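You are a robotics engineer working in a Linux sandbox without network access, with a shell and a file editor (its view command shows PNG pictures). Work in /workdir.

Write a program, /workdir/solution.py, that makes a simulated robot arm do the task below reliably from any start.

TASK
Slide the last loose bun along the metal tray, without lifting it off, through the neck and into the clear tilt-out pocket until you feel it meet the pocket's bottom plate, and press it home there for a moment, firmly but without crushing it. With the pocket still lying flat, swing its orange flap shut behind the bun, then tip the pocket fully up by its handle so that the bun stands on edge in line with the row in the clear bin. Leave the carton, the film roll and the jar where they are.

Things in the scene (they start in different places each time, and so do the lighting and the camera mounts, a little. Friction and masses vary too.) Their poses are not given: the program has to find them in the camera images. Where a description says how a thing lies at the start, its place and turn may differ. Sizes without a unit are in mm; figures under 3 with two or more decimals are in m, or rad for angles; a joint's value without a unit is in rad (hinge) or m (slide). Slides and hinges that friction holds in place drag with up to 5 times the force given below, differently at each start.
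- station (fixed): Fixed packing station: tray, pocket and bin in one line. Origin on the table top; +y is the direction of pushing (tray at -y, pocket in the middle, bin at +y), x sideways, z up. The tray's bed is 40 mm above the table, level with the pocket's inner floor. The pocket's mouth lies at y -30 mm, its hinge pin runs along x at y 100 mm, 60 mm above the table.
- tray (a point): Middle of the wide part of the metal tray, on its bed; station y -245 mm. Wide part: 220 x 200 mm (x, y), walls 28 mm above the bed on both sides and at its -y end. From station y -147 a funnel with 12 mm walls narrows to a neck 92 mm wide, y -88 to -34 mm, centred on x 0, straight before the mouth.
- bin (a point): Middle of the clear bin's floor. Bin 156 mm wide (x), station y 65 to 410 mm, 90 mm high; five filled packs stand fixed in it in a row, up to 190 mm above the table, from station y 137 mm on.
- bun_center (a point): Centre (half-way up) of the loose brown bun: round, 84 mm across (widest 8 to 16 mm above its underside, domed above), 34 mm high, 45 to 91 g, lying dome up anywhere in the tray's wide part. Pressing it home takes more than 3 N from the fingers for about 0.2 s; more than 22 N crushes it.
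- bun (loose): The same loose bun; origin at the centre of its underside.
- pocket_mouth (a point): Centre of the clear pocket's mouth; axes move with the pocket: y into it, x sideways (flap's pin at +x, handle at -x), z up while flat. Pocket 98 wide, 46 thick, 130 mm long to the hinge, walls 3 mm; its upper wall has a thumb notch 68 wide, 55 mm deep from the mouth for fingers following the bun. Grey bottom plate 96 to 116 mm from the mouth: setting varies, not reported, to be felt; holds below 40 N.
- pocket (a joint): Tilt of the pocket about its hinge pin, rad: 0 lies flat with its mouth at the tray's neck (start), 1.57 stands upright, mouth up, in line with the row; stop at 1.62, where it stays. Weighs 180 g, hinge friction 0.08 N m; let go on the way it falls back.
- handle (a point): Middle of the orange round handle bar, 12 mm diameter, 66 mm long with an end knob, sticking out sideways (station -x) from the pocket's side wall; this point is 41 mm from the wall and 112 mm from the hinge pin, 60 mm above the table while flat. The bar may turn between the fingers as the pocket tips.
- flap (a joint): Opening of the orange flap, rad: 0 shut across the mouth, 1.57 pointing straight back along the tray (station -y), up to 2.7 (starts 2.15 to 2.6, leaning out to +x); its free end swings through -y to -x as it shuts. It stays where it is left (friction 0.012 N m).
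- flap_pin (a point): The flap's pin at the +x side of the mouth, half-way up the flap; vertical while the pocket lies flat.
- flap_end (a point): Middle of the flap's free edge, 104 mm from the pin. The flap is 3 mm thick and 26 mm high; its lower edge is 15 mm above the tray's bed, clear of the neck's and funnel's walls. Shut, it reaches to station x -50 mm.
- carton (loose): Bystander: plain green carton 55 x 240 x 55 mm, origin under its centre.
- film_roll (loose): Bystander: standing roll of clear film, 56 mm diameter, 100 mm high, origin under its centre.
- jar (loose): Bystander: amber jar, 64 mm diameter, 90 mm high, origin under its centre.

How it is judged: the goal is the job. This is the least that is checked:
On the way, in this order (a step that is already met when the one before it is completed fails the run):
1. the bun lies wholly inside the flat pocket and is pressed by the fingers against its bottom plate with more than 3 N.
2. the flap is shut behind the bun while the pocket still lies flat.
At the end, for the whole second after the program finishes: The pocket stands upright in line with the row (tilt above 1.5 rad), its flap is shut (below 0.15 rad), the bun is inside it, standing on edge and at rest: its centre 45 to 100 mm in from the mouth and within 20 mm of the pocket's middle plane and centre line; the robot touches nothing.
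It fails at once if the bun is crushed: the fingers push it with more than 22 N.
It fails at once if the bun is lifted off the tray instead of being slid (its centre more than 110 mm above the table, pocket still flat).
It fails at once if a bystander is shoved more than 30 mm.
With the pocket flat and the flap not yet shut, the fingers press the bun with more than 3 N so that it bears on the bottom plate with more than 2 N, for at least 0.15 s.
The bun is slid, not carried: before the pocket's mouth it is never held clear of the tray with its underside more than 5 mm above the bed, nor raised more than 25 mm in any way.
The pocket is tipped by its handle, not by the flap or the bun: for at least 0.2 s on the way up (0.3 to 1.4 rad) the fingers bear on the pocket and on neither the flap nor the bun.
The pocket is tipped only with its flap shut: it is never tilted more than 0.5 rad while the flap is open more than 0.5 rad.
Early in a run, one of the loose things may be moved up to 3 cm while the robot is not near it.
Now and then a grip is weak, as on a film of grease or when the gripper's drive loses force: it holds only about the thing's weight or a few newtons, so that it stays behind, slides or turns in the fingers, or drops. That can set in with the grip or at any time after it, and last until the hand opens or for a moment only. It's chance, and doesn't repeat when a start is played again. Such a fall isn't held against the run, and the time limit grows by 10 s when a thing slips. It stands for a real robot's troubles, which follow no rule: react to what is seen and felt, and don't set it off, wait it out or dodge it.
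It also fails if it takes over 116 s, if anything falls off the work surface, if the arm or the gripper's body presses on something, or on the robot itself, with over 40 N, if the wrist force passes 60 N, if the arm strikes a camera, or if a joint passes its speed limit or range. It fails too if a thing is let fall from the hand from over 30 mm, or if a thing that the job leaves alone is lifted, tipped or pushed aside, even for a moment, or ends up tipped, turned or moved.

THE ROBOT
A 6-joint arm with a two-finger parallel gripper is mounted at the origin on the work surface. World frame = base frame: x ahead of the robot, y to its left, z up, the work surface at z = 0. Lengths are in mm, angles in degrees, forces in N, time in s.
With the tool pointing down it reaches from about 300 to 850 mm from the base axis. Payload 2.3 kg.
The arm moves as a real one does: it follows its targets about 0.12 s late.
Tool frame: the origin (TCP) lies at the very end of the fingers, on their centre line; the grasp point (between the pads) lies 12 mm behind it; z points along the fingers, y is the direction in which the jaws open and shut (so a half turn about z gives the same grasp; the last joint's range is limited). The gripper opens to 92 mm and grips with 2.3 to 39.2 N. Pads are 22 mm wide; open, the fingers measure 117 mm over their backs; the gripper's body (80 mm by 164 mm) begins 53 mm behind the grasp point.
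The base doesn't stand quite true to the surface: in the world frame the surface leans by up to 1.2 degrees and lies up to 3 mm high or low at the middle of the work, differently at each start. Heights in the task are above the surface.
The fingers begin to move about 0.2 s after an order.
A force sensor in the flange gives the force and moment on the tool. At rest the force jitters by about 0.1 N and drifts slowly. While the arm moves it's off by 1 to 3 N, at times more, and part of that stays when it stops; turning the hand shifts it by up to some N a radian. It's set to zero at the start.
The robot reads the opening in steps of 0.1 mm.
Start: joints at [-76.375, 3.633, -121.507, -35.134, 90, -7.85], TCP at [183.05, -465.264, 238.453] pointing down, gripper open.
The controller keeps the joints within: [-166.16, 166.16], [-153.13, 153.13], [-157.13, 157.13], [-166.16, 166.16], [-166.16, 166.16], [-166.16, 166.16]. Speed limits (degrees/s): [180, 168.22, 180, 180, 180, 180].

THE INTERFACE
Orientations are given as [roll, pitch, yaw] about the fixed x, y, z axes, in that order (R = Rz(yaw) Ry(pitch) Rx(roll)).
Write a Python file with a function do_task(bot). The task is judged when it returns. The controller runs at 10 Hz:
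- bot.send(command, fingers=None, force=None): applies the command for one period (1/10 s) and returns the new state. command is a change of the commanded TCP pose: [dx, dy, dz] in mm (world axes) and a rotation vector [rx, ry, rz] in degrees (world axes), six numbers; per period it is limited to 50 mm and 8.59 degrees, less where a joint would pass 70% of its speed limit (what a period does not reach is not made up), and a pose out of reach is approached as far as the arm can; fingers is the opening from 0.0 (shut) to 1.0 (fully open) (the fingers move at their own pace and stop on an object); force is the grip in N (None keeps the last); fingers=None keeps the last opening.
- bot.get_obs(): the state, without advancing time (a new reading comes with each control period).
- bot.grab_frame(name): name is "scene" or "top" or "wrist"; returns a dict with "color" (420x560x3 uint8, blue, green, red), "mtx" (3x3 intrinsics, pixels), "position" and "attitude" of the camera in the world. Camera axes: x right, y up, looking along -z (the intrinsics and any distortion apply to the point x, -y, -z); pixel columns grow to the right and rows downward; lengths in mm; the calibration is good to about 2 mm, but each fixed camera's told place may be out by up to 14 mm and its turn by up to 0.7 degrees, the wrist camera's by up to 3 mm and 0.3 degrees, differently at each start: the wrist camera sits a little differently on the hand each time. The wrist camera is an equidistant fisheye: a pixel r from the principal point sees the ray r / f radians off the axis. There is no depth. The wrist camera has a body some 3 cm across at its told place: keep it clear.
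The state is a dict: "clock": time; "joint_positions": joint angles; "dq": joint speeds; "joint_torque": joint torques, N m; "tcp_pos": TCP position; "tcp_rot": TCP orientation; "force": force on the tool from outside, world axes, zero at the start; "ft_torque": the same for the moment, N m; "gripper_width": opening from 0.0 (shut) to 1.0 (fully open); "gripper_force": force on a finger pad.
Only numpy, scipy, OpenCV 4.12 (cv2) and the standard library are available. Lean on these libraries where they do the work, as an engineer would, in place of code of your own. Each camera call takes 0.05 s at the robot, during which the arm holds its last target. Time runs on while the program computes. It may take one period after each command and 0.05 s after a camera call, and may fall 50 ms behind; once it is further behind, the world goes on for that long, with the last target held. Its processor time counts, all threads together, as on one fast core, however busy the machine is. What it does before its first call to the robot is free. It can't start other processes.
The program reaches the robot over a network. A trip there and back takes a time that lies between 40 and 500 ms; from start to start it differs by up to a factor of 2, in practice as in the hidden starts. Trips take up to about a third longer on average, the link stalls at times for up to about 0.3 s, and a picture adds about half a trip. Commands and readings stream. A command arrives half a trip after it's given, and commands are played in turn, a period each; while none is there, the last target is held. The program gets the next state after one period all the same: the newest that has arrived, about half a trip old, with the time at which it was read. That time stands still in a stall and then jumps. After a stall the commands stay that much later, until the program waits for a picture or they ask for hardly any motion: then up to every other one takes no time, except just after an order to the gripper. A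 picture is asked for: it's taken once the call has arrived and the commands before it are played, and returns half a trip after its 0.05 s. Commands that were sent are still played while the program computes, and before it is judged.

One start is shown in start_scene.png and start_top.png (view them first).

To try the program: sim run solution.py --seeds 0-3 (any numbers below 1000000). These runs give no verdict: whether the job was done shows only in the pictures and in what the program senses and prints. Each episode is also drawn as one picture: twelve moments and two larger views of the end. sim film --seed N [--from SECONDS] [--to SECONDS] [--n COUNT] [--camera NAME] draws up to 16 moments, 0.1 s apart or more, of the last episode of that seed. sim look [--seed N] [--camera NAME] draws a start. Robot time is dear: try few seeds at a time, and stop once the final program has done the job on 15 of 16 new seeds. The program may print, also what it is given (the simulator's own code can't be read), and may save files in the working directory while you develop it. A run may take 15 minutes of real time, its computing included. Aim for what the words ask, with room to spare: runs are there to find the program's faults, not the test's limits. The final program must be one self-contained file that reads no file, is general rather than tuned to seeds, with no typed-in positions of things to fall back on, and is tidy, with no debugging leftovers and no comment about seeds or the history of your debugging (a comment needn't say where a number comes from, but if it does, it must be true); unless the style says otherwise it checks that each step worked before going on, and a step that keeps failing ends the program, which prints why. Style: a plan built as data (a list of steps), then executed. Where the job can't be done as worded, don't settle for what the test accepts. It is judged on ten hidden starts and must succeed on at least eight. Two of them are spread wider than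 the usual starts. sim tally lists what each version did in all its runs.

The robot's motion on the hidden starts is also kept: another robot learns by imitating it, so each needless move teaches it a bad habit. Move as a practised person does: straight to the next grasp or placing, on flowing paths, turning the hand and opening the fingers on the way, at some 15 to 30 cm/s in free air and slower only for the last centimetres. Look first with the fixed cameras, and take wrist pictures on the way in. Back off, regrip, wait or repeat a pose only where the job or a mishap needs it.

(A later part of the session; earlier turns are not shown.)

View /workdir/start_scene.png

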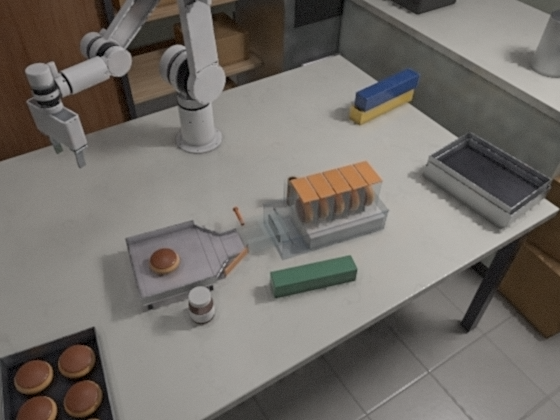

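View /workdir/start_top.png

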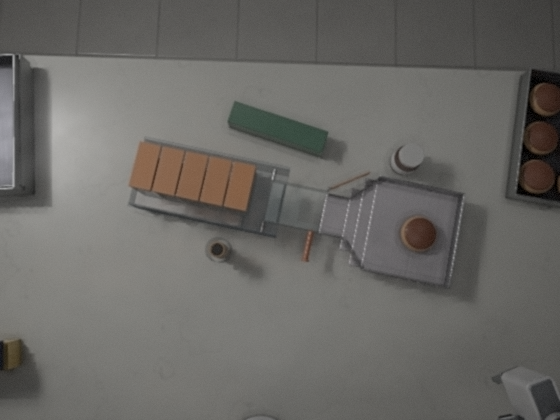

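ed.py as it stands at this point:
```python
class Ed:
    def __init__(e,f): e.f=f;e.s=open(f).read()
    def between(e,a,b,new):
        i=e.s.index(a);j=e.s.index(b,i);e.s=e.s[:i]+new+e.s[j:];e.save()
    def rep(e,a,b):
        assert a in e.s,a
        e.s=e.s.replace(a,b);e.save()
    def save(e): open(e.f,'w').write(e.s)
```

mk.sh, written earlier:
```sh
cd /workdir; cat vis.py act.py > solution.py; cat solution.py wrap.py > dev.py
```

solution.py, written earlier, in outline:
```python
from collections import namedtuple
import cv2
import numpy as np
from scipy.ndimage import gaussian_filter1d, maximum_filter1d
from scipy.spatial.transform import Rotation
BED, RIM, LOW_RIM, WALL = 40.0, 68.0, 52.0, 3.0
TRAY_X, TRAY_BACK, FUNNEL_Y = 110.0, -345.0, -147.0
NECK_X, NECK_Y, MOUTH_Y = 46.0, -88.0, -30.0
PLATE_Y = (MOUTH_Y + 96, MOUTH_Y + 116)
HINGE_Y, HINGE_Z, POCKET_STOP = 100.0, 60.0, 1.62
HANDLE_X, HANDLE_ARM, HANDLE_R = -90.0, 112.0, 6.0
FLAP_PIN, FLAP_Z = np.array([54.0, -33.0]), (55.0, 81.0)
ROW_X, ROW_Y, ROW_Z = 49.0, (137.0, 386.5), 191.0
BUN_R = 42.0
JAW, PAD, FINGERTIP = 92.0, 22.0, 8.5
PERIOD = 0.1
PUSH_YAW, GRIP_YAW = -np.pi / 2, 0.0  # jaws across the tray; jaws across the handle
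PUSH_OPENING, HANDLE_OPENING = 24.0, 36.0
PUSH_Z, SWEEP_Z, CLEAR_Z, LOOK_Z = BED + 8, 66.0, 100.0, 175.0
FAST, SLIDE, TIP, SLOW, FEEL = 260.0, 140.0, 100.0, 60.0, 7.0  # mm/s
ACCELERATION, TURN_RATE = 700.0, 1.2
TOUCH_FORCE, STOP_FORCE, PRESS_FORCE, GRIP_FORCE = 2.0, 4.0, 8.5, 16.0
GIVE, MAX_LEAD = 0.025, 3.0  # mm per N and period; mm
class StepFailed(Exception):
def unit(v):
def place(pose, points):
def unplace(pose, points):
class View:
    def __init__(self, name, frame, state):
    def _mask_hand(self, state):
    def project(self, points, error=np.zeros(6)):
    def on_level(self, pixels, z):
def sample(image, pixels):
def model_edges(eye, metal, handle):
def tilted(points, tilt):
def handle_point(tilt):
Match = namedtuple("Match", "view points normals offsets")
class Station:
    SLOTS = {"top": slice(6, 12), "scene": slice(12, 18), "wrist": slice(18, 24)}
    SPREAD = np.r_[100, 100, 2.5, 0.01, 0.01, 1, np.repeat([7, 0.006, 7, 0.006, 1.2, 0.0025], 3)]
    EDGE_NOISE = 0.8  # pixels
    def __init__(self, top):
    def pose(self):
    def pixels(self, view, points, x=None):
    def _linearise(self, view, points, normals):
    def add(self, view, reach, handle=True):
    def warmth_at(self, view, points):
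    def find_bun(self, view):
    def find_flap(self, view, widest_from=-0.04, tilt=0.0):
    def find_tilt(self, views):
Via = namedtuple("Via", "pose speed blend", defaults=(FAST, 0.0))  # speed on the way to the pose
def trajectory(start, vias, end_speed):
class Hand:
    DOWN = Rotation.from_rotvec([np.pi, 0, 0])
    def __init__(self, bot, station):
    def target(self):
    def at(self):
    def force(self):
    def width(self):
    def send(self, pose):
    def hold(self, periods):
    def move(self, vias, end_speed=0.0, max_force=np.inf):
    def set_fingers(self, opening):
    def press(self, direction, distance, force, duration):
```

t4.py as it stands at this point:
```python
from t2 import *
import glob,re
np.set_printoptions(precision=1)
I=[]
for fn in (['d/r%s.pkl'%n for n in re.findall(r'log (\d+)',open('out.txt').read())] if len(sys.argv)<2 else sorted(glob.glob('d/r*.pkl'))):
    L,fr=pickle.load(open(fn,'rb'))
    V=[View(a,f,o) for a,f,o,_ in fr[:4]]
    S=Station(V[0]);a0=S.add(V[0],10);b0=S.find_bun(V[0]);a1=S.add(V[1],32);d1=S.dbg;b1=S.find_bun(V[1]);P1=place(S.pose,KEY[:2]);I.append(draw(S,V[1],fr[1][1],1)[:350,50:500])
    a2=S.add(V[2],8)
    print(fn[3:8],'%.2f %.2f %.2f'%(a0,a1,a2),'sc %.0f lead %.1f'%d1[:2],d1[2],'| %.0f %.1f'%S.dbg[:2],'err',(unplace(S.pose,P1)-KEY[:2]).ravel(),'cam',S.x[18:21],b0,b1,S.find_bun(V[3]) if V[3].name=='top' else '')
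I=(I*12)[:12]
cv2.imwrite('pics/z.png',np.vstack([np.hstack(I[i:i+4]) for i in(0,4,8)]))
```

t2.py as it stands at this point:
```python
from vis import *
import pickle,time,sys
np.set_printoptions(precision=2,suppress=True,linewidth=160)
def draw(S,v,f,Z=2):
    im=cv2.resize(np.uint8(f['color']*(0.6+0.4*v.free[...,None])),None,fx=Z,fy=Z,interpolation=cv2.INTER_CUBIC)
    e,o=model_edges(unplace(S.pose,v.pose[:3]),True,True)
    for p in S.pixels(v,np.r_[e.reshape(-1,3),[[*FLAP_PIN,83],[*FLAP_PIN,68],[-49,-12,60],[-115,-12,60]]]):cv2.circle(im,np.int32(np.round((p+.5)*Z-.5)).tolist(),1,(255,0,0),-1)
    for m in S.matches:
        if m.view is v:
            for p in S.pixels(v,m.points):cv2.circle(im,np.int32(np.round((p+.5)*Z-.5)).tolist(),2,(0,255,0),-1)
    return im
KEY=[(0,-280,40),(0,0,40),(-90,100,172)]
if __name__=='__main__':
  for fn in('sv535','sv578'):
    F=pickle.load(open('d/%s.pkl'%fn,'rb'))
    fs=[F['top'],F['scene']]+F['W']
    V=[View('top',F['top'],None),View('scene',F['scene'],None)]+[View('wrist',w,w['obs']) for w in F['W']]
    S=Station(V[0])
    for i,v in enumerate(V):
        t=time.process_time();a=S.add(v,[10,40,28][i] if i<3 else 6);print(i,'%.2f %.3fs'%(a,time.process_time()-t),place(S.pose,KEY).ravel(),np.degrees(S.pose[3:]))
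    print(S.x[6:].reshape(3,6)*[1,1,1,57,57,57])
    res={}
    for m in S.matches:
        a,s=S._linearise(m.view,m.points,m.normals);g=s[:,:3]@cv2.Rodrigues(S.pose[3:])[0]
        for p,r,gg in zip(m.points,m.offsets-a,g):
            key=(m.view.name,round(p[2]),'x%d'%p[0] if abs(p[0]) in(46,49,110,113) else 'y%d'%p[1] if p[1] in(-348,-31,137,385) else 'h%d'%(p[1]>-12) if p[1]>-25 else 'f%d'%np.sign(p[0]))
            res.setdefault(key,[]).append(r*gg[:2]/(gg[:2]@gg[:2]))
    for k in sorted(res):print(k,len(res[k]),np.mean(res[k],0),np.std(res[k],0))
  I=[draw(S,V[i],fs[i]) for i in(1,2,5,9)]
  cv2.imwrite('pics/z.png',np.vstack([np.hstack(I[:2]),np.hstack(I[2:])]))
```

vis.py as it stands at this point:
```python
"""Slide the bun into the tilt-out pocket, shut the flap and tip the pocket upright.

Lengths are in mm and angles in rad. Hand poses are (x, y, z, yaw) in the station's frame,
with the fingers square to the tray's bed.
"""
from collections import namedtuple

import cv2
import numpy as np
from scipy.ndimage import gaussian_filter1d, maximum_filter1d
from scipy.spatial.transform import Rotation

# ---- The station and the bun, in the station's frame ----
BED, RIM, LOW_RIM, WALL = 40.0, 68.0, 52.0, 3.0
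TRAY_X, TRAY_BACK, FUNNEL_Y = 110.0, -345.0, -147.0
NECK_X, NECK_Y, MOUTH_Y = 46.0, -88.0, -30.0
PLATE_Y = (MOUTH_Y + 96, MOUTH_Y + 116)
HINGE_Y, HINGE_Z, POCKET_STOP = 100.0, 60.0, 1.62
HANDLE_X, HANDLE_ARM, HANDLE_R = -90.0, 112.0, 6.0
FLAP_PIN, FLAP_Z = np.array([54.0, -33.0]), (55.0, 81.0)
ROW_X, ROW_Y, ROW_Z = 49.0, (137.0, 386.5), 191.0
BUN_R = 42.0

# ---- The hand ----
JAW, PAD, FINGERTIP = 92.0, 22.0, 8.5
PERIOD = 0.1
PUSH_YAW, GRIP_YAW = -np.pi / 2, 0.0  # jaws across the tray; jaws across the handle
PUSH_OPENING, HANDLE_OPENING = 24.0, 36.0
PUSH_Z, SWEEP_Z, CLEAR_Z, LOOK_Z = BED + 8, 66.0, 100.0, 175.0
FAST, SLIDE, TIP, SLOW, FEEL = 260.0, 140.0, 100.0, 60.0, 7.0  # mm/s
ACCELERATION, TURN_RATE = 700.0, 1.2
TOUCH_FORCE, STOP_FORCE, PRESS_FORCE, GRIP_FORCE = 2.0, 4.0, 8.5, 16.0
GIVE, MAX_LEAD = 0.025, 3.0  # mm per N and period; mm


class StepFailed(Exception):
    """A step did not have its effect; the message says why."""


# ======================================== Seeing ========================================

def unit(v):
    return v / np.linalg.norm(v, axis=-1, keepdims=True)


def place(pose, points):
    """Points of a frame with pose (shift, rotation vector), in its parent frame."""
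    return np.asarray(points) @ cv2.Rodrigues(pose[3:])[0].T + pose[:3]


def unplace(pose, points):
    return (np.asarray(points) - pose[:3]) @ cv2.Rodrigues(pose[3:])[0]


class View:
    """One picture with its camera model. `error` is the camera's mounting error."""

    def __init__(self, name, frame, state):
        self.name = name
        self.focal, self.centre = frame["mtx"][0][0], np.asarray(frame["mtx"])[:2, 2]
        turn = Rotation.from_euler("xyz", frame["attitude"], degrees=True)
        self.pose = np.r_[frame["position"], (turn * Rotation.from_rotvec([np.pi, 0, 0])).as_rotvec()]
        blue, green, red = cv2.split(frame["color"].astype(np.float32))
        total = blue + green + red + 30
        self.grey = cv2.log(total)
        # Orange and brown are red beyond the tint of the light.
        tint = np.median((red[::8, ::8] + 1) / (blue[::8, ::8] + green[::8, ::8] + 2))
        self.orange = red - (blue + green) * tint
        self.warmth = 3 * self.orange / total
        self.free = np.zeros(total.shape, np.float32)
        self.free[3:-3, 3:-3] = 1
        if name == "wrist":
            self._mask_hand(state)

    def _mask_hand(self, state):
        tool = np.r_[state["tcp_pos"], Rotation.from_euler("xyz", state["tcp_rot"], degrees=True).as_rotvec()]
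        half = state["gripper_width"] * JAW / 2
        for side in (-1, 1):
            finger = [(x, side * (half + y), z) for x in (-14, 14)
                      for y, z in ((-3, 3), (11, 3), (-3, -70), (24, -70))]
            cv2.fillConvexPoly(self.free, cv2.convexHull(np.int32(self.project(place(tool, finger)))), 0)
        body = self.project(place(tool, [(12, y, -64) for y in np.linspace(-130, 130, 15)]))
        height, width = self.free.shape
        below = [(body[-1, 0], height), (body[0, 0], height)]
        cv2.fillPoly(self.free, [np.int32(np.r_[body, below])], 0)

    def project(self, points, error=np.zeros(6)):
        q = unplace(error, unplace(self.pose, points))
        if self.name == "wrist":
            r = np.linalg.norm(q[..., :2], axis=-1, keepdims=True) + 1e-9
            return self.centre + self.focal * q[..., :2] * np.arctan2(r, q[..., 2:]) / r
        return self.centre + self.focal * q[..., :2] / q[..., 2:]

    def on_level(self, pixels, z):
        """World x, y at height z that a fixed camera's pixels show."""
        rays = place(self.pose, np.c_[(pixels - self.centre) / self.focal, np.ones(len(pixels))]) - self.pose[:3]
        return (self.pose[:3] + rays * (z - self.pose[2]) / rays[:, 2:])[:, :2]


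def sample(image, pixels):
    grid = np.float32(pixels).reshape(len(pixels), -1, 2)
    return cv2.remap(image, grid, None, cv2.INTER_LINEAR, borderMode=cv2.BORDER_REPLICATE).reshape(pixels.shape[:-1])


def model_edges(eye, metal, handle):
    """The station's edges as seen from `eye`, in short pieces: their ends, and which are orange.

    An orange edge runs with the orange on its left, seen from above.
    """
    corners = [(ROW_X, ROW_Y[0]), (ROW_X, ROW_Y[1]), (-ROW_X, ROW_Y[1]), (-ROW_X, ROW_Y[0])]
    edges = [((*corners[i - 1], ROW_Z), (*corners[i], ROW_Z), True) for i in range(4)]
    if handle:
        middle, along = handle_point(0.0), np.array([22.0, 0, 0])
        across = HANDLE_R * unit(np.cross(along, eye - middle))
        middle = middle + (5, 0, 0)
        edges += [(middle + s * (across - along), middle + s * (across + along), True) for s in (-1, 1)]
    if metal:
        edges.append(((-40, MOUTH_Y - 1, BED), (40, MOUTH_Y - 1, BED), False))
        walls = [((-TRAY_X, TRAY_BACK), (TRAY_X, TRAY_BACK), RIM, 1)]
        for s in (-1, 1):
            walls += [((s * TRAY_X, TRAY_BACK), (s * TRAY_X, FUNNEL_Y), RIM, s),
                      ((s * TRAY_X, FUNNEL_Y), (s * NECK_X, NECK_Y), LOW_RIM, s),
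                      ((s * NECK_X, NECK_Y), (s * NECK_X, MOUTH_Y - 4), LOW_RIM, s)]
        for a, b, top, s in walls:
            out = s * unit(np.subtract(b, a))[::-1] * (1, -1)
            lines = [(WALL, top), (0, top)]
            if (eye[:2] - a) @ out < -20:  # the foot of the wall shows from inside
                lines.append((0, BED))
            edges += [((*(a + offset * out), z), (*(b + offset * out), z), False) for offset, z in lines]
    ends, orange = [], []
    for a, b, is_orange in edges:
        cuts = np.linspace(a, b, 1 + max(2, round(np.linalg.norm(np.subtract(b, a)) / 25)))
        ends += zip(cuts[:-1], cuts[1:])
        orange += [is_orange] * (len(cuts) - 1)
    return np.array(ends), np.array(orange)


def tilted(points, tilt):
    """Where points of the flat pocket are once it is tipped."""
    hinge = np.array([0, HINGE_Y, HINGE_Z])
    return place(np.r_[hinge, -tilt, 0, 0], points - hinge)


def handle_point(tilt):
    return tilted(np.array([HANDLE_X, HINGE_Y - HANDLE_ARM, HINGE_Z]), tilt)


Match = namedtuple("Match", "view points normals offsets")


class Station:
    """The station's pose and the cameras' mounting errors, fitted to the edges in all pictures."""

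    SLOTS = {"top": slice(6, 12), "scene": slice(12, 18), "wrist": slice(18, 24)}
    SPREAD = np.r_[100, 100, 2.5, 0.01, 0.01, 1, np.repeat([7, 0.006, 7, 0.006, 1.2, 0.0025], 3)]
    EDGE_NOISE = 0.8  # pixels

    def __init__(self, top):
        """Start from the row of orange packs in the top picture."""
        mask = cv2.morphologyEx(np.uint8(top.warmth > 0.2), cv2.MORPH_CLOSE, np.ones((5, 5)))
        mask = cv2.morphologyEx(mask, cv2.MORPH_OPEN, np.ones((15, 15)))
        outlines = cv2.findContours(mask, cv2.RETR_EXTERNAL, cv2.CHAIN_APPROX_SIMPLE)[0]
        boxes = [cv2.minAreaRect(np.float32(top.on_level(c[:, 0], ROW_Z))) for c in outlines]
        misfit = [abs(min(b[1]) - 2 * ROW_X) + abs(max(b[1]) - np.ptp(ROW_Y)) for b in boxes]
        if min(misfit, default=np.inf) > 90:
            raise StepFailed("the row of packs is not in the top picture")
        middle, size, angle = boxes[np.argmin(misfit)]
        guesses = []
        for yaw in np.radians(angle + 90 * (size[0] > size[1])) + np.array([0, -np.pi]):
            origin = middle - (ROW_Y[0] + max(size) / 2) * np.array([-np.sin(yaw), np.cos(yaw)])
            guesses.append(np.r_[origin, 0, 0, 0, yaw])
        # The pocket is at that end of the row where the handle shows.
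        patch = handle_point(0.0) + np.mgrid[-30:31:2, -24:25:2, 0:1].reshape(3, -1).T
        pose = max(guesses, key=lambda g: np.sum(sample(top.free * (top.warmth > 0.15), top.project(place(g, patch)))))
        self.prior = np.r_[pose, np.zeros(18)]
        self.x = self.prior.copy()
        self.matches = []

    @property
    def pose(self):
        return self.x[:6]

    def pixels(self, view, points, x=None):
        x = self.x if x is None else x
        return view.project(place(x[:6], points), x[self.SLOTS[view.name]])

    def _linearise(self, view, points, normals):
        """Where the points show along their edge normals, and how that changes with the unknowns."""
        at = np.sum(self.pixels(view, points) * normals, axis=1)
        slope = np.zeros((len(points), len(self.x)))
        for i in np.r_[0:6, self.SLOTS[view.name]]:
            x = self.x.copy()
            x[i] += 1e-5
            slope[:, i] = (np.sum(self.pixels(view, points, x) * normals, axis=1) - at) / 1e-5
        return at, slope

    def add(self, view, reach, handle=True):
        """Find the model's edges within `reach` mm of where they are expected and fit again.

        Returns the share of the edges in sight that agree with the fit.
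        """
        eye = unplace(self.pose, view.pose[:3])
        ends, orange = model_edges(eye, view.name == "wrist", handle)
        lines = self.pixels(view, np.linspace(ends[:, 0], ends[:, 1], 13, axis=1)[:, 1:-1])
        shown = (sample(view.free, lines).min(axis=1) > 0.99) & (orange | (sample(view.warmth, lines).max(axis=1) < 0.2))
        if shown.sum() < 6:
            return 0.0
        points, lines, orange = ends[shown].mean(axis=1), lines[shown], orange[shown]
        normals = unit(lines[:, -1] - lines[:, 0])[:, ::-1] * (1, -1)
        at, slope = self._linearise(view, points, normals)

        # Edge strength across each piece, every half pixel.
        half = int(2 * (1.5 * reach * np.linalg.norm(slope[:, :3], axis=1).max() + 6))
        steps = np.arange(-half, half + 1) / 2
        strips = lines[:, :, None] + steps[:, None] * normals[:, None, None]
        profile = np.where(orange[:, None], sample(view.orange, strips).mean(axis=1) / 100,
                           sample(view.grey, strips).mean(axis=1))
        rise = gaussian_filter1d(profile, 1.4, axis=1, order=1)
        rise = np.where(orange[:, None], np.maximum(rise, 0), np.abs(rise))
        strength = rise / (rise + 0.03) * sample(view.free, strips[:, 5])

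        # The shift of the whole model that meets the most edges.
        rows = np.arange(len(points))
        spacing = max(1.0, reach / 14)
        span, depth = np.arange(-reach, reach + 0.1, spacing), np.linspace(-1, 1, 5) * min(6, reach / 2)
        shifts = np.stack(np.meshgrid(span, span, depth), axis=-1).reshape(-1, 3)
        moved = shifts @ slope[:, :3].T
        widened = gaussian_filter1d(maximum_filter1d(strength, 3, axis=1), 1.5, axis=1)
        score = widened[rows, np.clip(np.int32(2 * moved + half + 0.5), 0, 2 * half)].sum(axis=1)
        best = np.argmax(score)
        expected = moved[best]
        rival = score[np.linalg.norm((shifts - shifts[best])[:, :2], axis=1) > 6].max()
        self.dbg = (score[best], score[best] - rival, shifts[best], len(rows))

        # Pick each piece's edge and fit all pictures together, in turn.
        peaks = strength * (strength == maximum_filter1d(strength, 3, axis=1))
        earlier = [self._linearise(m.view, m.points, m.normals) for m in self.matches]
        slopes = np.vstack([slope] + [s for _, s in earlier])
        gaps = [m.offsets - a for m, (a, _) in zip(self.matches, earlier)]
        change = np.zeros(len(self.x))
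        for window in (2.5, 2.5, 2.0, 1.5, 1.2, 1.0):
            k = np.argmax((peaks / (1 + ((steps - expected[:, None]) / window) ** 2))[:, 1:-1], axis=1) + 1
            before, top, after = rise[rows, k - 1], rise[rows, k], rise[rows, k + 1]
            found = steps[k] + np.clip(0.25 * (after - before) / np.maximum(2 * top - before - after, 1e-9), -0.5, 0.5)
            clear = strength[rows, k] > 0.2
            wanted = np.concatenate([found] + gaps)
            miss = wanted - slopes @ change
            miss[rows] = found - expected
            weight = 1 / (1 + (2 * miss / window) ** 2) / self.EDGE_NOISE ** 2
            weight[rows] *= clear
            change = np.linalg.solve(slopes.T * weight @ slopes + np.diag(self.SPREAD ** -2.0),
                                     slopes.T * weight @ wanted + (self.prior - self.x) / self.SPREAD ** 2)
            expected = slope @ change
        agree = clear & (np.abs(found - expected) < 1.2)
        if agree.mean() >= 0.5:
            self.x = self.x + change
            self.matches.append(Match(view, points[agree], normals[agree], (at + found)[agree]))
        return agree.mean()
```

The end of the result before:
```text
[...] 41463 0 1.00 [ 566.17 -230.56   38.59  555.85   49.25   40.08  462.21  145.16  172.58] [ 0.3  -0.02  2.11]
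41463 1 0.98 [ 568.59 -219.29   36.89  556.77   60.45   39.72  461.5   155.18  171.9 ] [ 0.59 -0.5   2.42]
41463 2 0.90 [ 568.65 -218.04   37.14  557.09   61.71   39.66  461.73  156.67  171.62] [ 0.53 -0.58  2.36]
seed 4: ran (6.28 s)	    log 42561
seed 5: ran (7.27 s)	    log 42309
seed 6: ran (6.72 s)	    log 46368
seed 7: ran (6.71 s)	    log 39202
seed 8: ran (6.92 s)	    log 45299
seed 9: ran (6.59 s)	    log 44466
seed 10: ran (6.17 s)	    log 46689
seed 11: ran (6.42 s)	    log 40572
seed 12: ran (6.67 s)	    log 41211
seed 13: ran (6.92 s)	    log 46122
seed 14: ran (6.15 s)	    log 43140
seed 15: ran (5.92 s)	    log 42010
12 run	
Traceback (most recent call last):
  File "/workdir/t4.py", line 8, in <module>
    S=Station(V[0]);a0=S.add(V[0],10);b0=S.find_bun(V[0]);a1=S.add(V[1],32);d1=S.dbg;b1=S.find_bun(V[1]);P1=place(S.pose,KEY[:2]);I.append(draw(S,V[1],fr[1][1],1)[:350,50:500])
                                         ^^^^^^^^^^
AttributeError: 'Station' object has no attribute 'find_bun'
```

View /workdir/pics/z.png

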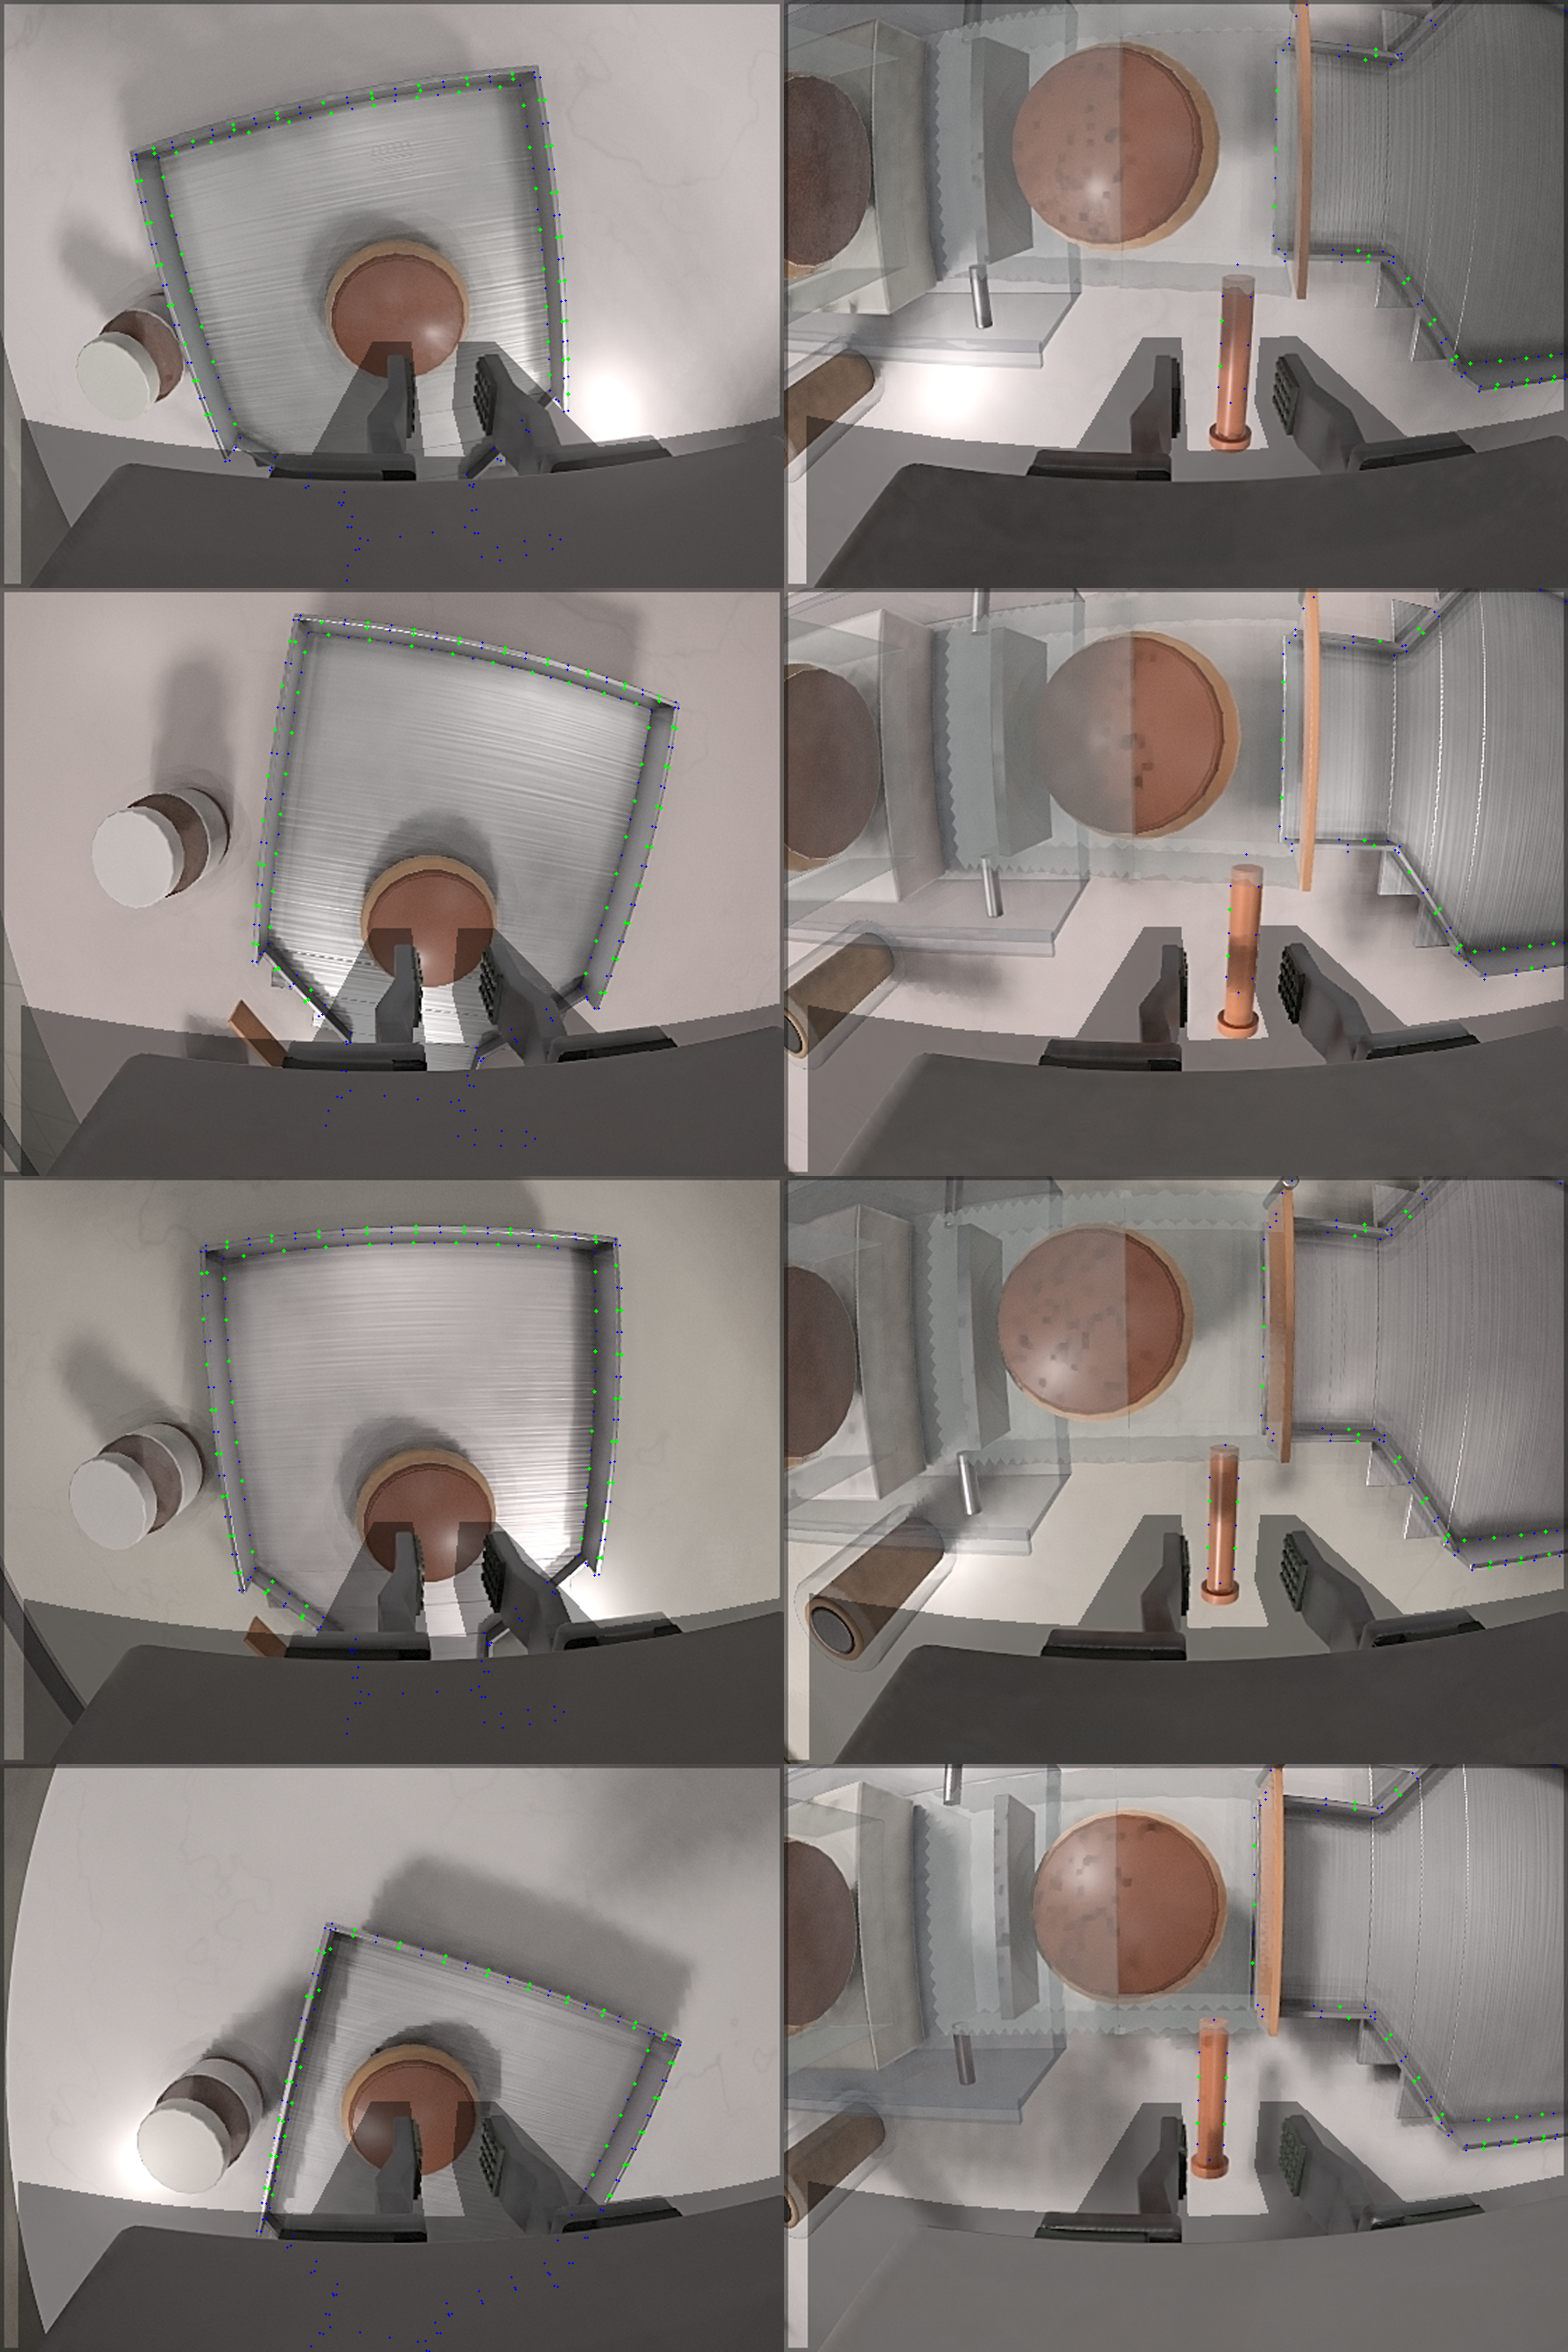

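```bash
cd /workdir; sed -i 's/from vis import/from solution import/' t2.py; python3 t4.py; python3 -c "
import cv2;cv2.imwrite('pics/z.jpg',cv2.imread('pics/z.png'),[1,85])"
```

View /workdir/pics/z.jpg

```text
42561 1.00 0.97 0.92 sc 45 lead 4.3 [ 9.1 -2.3  3. ] | 24 5.4 err [ 0.1 -0.9 -0.5  0.4 -0.9  0.4] cam [-0.   0.7  0.6] [   8. -194.] [  11. -192.] [   6. -194.]
42309 0.91 0.85 0.80 sc 42 lead 1.5 [ 6.9  6.9 -6. ] | 22 1.3 err [-0.7  3.6 -0.3 -0.4  3.6 -0.1] cam [-0.4 -2.5 -1.7] [ -47. -225.] [ -51. -229.] [ -48. -226.]
46368 1.00 0.94 0.82 sc 45 lead 3.2 [-0.   4.6  3. ] | 24 4.9 err [-1.1 -0.9  0.2 -1.7 -0.9 -0.4] cam [-0.6  0.4  0.9] [  20. -260.] [  23. -260.] [  21. -259.]
39202 1.00 0.92 0.93 sc 49 lead 1.1 [6.9 9.1 0. ] | 23 3.3 err [ 0.4 -0.5 -0.2  0.6 -0.5  0. ] cam [0.3 0.1 0.4] [   2. -161.] [  -2. -161.] [   1. -161.]
45299 1.00 0.89 0.97 sc 51 lead 3.2 [-0.  13.7  0. ] | 27 5.2 err [-1.   2.  -0.5 -0.6  2.   0.8] cam [-0.8 -1.4 -0.3] [  36. -174.] [  38. -176.] [  34. -174.]
44466 1.00 0.90 0.80 sc 41 lead 4.1 [-16.   -4.6   3. ] | 22 2.6 err [-0.9 -0.1 -0.6 -0.8 -0.1 -0.3] cam [-0.6  0.   0.3] [  -6. -166.] [  -5. -166.] [  -6. -165.]
46689 1.00 0.93 0.95 sc 43 lead 3.3 [4.6 4.6 0. ] | 25 3.8 err [2.  1.  0.1 2.6 1.  0.3] cam [ 1.3 -0.7 -0.1] [ -18. -227.] [ -16. -228.] [ -21. -227.]
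40572 1.00 0.95 0.95 sc 46 lead 5.8 [13.7  4.6 -3. ] | 25 4.9 err [-1.6  1.6 -0.1 -0.6  1.6  0.7] cam [-1.3 -0.7 -1. ] [ -37. -249.] [ -36. -247.] [ -38. -248.]
41211 1.00 0.92 0.89 sc 45 lead 1.3 [ 6.9 -4.6  6. ] | 24 4.7 err [-1.   0.7  0.  -0.8  0.7  0.9] cam [-1.1 -0.6  0.7] [  13. -252.] [   9. -257.] [   9. -251.]
46122 1.00 0.91 0.90 sc 38 lead 3.3 [-11.4  -4.6   3. ] | 22 4.8 err [-2.  -0.1 -0.2 -2.1 -0.1 -0.4] cam [-1.6 -0.   0.5] [ -31. -206.] [ -31. -206.] [ -33. -206.]
43140 1.00 0.94 0.97 sc 45 lead 4.5 [  2.3 -11.4   3. ] | 23 5.6 err [-0.4  1.4 -0.2 -0.5  1.4  0.1] cam [-0.2 -0.9 -0. ] [  11. -197.] [   9. -197.] [  11. -198.]
42010 1.00 0.88 0.78 sc 42 lead 2.4 [ 4.6 -0.   0. ] | 25 5.5 err [ 2.3 -1.2  0.   3.  -1.2  1.6] cam [1.3 1.2 0.4] [ -28. -255.] [ -27. -259.] [ -30. -255.]
```

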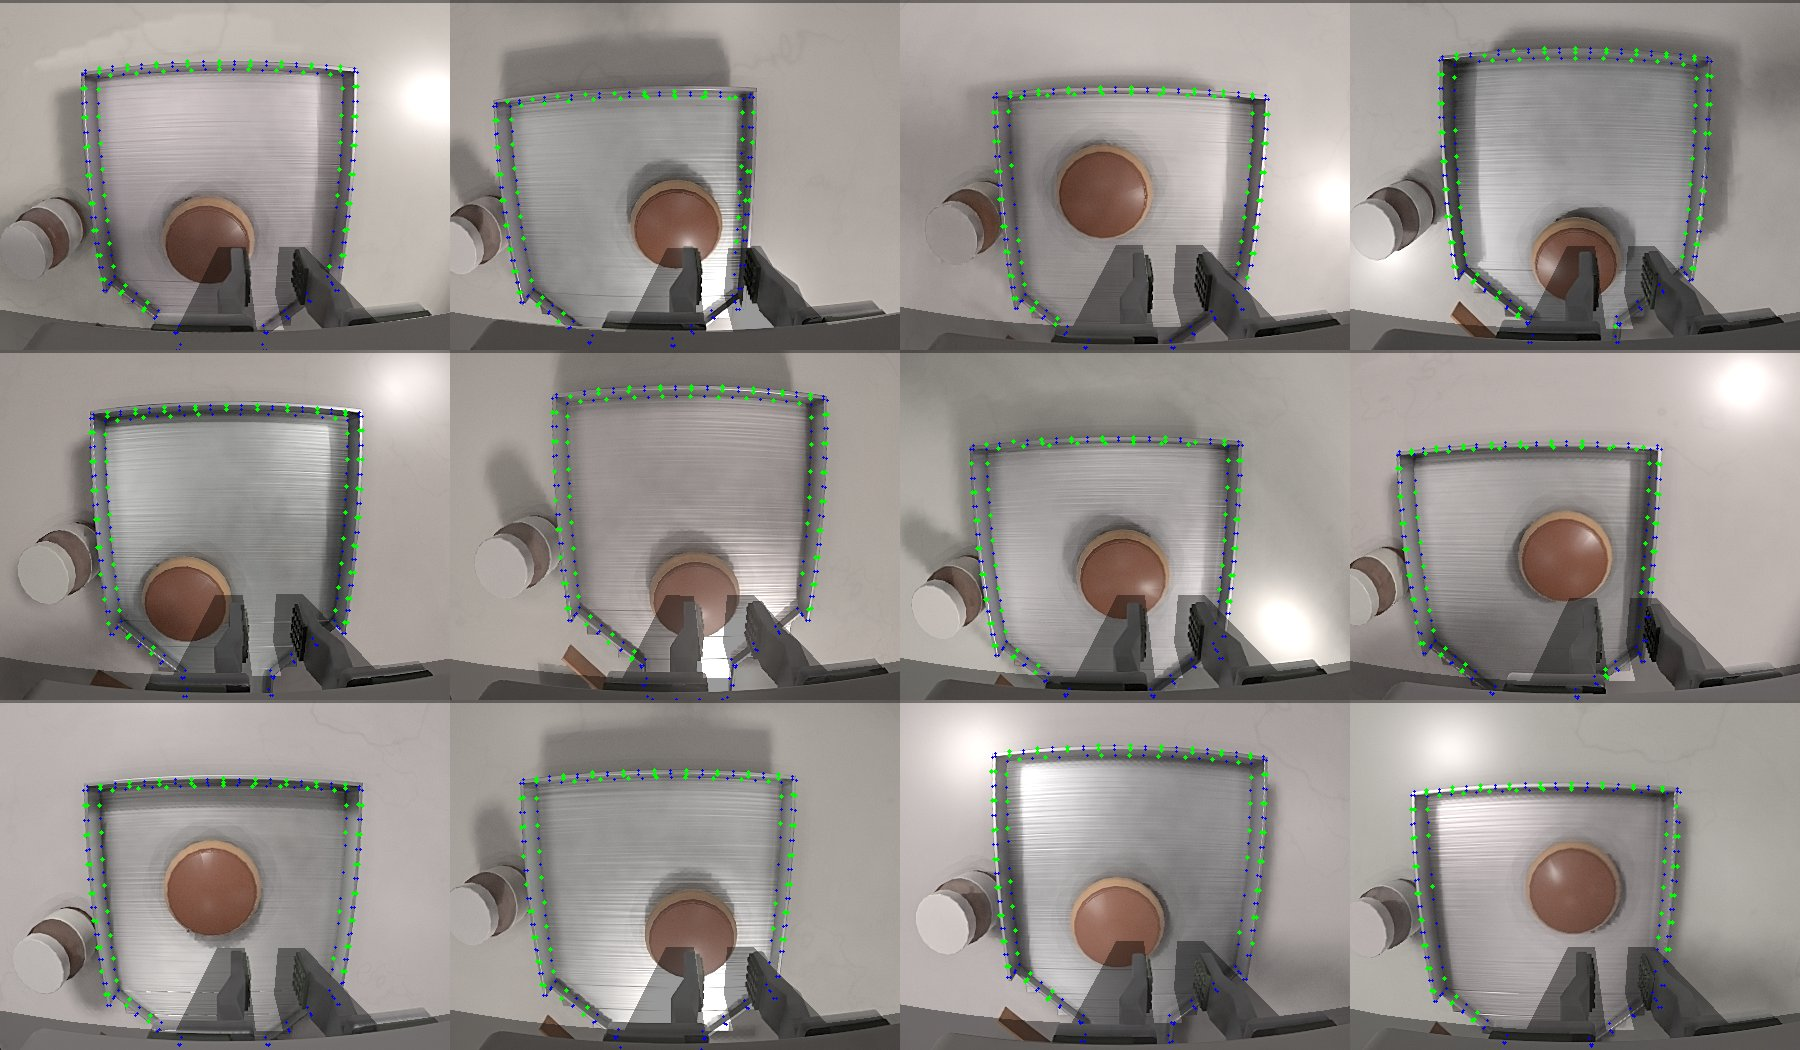

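```bash
cd /workdir; python3 - <<'E'
from ed import Ed
v=Ed('vis.py')
v.between("def model_edges","def tilted",'''ORANGE, OUTLINE, CREASE = range(3)  # kinds of edge


def model_edges(eye, metal, handle):
    """The station's edges as seen from `eye`, in short pieces: their ends and their kinds.

    Seen from above, an edge has the thing that it bounds on its left.
    """
    corners = [(ROW_X, ROW_Y[0]), (ROW_X, ROW_Y[1]), (-ROW_X, ROW_Y[1]), (-ROW_X, ROW_Y[0])]
    edges = [((*corners[i - 1], ROW_Z), (*corners[i], ROW_Z), ORANGE) for i in range(4)]
    if handle:
        middle, along = handle_point(0.0) + (5, 0, 0), np.array([22.0, 0, 0])
        across = HANDLE_R * unit(np.cross(along, eye - middle))
        edges += [(middle + s * (across - along), middle + s * (across + along), ORANGE) for s in (-1, 1)]
    if metal:
        edges.append(((40, MOUTH_Y - 1, BED), (-40, MOUTH_Y - 1, BED), CREASE))
        side = np.array([(TRAY_X, TRAY_BACK), (TRAY_X, FUNNEL_Y), (NECK_X, NECK_Y), (NECK_X, MOUTH_Y - 4)])
        walls = np.r_[side[::-1] * (-1, 1), side]
        for a, b, top in zip(walls, walls[1:], [LOW_RIM] * 2 + [RIM] * 3 + [LOW_RIM] * 2):
            out = unit(b - a)[::-1] * (1, -1)
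            lines = [(WALL, top, OUTLINE), (0, top, CREASE)]
            if (eye[:2] - a) @ out < -20:  # the foot of the wall shows from inside
                lines.append((0, BED, CREASE))
            edges += [((*(a + offset * out), z), (*(b + offset * out), z), kind) for offset, z, kind in lines]
    ends, kinds = [], []
    for a, b, kind in edges:
        cuts = np.linspace(a, b, 1 + max(3, round(np.linalg.norm(np.subtract(b, a)) / 25)))
        ends += zip(cuts[:-1], cuts[1:])
        kinds += [kind] * (len(cuts) - 1)
    return np.array(ends), np.array(kinds)


def edge_strength(view, strips, kinds):
    """How much each place across each piece looks like its kind of edge, from 0 to 1."""
    orange = (kinds == ORANGE)[:, None]
    profile = np.where(orange, sample(view.orange, strips).mean(axis=1) / 50, sample(view.grey, strips).mean(axis=1))
    rise = gaussian_filter1d(profile, 1.4, axis=1, order=1)
    rise = np.where(orange, np.maximum(rise, 0), np.abs(rise))
    # An outline has no further edge just outside it.
    outside = np.roll(maximum_filter1d(rise, 13, axis=1), 12, axis=1) * (kinds == OUTLINE)[:, None]
    return rise / (rise + 0.04 + 3 * outside) * sample(view.free, strips).min(axis=1)


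''')
v.s=v.s[:v.s.index("        eye = unplace(self.pose, view.pose[:3])")]+'''        ends, kinds = model_edges(unplace(self.pose, view.pose[:3]), view.name == "wrist", handle)
        lines = self.pixels(view, np.linspace(ends[:, 0], ends[:, 1], 13, axis=1)[:, 1:-1])
        covered = (kinds != ORANGE) & (sample(view.warmth, lines).max(axis=1) > 0.2)
        shown = (sample(view.free, lines).min(axis=1) > 0.99) & ~covered
        if shown.sum() < 6:
            return 0.0
        points, lines, kinds = ends[shown].mean(axis=1), lines[shown], kinds[shown]
        normals = unit(lines[:, -1] - lines[:, 0])[:, ::-1] * (1, -1)
        at, slope = self._linearise(view, points, normals)
        half = int(2 * (1.5 * reach * np.linalg.norm(slope[:, :3], axis=1).max() + 12))
        steps = np.arange(-half, half + 1) / 2
        strength = edge_strength(view, lines[:, :, None] + steps[:, None] * normals[:, None, None], kinds)
        peaks = strength * (strength == maximum_filter1d(strength, 3, axis=1))
        rows, worth = np.arange(len(points)), np.where(kinds == CREASE, 1.0, 2.0)

        earlier = [self._linearise(m.view, m.points, m.normals) for m in self.matches]
        slopes = np.vstack([slope] + [s for _, s in earlier])
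        gaps = [m.offsets - a for m, (a, _) in zip(self.matches, earlier)]

        def support(offsets, blur):
            met = gaussian_filter1d(strength, blur, axis=1)
            return met[rows, np.clip(np.int32(2 * offsets + half + 0.5), 0, 2 * half)] @ worth

        def refine(expected):
            """Pick each piece's edge and fit all pictures together, in turn."""
            change = np.zeros(len(self.x))
            for window in (2.5, 2.0, 1.5, 1.2, 1.0):
                k = np.argmax((peaks / (1 + ((steps - expected[:, None]) / window) ** 2))[:, 1:-1], axis=1) + 1
                before, top, after = strength[rows, k - 1], strength[rows, k], strength[rows, k + 1]
                found = steps[k] + np.clip((after - before) / np.maximum(2 * top - before - after, 1e-9), -1, 1) / 4
                wanted = np.concatenate([found] + gaps)
                miss = wanted - slopes @ change
                miss[rows] = np.where(top > 0.12, found - expected, np.inf)
                weighted = slopes.T / (1 + (2 * miss / window) ** 2) / self.EDGE_NOISE ** 2
                change = np.linalg.solve(weighted @ slopes + np.diag(self.SPREAD ** -2.0),
                                         weighted @ wanted + (self.prior - self.x) / self.SPREAD ** 2)
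                expected = slope @ change
            agree = (top > 0.12) & (np.abs(found - expected) < 1.2)
            return support(expected, 1.0), change, at + found, agree

        # Refine the shifts of the whole model that meet the most edges, and keep the best result.
        span, depth = np.arange(-reach, reach + 0.1, 2.0), np.linspace(-1, 1, 7) * min(9, reach / 3)
        moved = np.stack(np.meshgrid(span, span, depth), axis=-1).reshape(-1, 3) @ slope[:, :3].T
        fits = [refine(moved[i]) for i in np.argsort(-support(moved, 2.0))[:16]]
        _, change, offsets, agree = max(fits, key=lambda fit: fit[0])
        if agree.mean() >= 0.5:
            self.x = self.x + change
            self.matches.append(Match(view, points[agree], normals[agree], offsets[agree]))
        return agree.mean()
'''
v.save()
E
sh mk.sh; cat > t4.py <<'E'
from t2 import *
import glob,re
np.set_printoptions(precision=1,linewidth=200);rng=np.random.default_rng(0)
for fn in sorted(glob.glob('d/r*.pkl')):
    L,fr=pickle.load(open(fn,'rb'))
    V=[View(a,f,o) for a,f,o,_ in fr[:3]]
    S=Station(V[0]);a0=S.add(V[0],10);t=time.process_time();a1=S.add(V[1],32);t=time.process_time()-t;P1=place(S.pose,KEY[:2])
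    a2=S.add(V[2],10);E=[];A=[]
    p0=V[0].pose.copy()
    for k in range(12):
        V[0].pose=p0.copy();V[0].pose[:3]+=rng.uniform(-7,7,3);V[0].pose[3:]=(Rotation.from_rotvec(rng.uniform(-.007,.007,3))*Rotation.from_rotvec(p0[3:])).as_rotvec()
        T=Station(V[0]);T.add(V[0],10);A.append(T.add(V[1],32));E.append((place(T.pose,KEY[:2])-P1).ravel())
    print(fn[3:8],'%.2f %.2f %.2f %.3fs'%(a0,a1,a2,t),'err',(unplace(S.pose,P1)-KEY[:2]).ravel(),'cam',S.x[18:21],'stress',np.abs(E).max(0),'%.2f'%min(A))
E
OMP_NUM_THREADS=1 python3 t4.py
```

```text
39202 0.97 0.92 0.92 0.036s err [ 0.4 -0.5 -0.2  0.5 -0.5  0.1] cam [0.3 0.2 0.4] stress [0.4 0.3 0.5 0.7 0.3 0.6] 0.91
40572 1.00 0.87 0.96 0.032s err [-1.3  1.5  0.1 -0.6  1.5  1.1] cam [-1.2 -0.6 -0.9] stress [1.8 3.9 2.9 2.3 4.  2.7] 0.85
41211 1.00 0.92 0.93 0.029s err [-1.   0.6 -0.  -0.8  0.6  0.9] cam [-1.1 -0.6  0.7] stress [0.6 3.2 0.6 0.5 3.3 1.1] 0.89
41463 1.00 0.98 0.87 0.029s err [-0.3 -1.  -0.3 -0.6 -1.   0.1] cam [-0.3  0.6  0.1] stress [0.4 0.4 0.6 0.7 0.4 0.8] 0.92
42010 1.00 0.92 0.90 0.033s err [2.8 0.3 0.1 3.4 0.3 0.8] cam [ 1.9 -0.  -0.2] stress [0.3 0.4 0.9 0.5 0.4 0.9] 0.86
42264 1.00 0.94 0.76 0.033s err [-0.5  2.1  0.2 -0.2  2.1 -0.2] cam [-0.4 -1.6 -0.8] stress [0.5 0.6 0.4 0.9 0.5 0.6] 0.88
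42309 0.88 0.89 0.85 0.032s err [ 0.1 -1.4  0.7  0.5 -1.4  0.5] cam [-0.3  1.1  0.3] stress [2.1 1.3 4.1 2.  1.1 3.3] 0.89
42561 1.00 0.96 0.96 0.028s err [ 0.1 -0.8 -0.5 -0.  -0.8  0.7] cam [0.  0.7 0.6] stress [0.4 0.6 1.  1.1 0.6 0.9] 0.90
42878 1.00 0.93 0.81 0.030s err [ 1.4  0.4 -0.4  1.4  0.4 -0.3] cam [ 1.2 -0.5  0.2] stress [0.2 0.3 0.9 0.6 0.3 0.8] 0.86
43140 1.00 0.96 0.96 0.030s err [-0.4  1.3 -0.3 -0.3  1.3 -0. ] cam [-0.2 -0.9 -0. ] stress [0.4 0.3 0.4 1.1 0.3 1. ] 0.86
43636 1.00 0.94 0.92 0.031s err [-0.2  1.7 -0.   0.7  1.7  0.8] cam [-0.8 -1.4  0.2] stress [0.4 0.3 1.1 0.6 0.3 0.7] 0.89
44466 1.00 0.91 0.87 0.035s err [-0.8 -0.6 -0.4 -0.3 -0.6  0. ] cam [-1.   0.4  0.2] stress [0.5 0.3 1.5 2.1 0.4 1.1] 0.88
45299 1.00 0.95 0.94 0.031s err [ 1.4 -0.  -0.3  1.8 -0.   0.8] cam [0.8 0.1 0.2] stress [0.2 0.1 0.3 0.6 0.2 1.1] 0.90
46122 1.00 0.91 0.92 0.030s err [-1.9 -0.2 -0.2 -2.  -0.2 -0.2] cam [-1.5  0.   0.5] stress [0.3 0.1 0.7 0.8 0.1 0.8] 0.87
46368 1.00 0.91 0.85 0.030s err [-1.2 -0.8 -0.  -1.4 -0.8 -0.3] cam [-0.7  0.4  0.9] stress [0.5 0.3 1.4 0.7 0.3 1. ] 0.88
46689 1.00 0.92 0.94 0.030s err [ 2.4  1.   0.4  3.2  1.  -0.1] cam [ 1.3 -0.8 -0.1] stress [0.8 0.2 1.3 1.5 0.2 0.6] 0.87
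```

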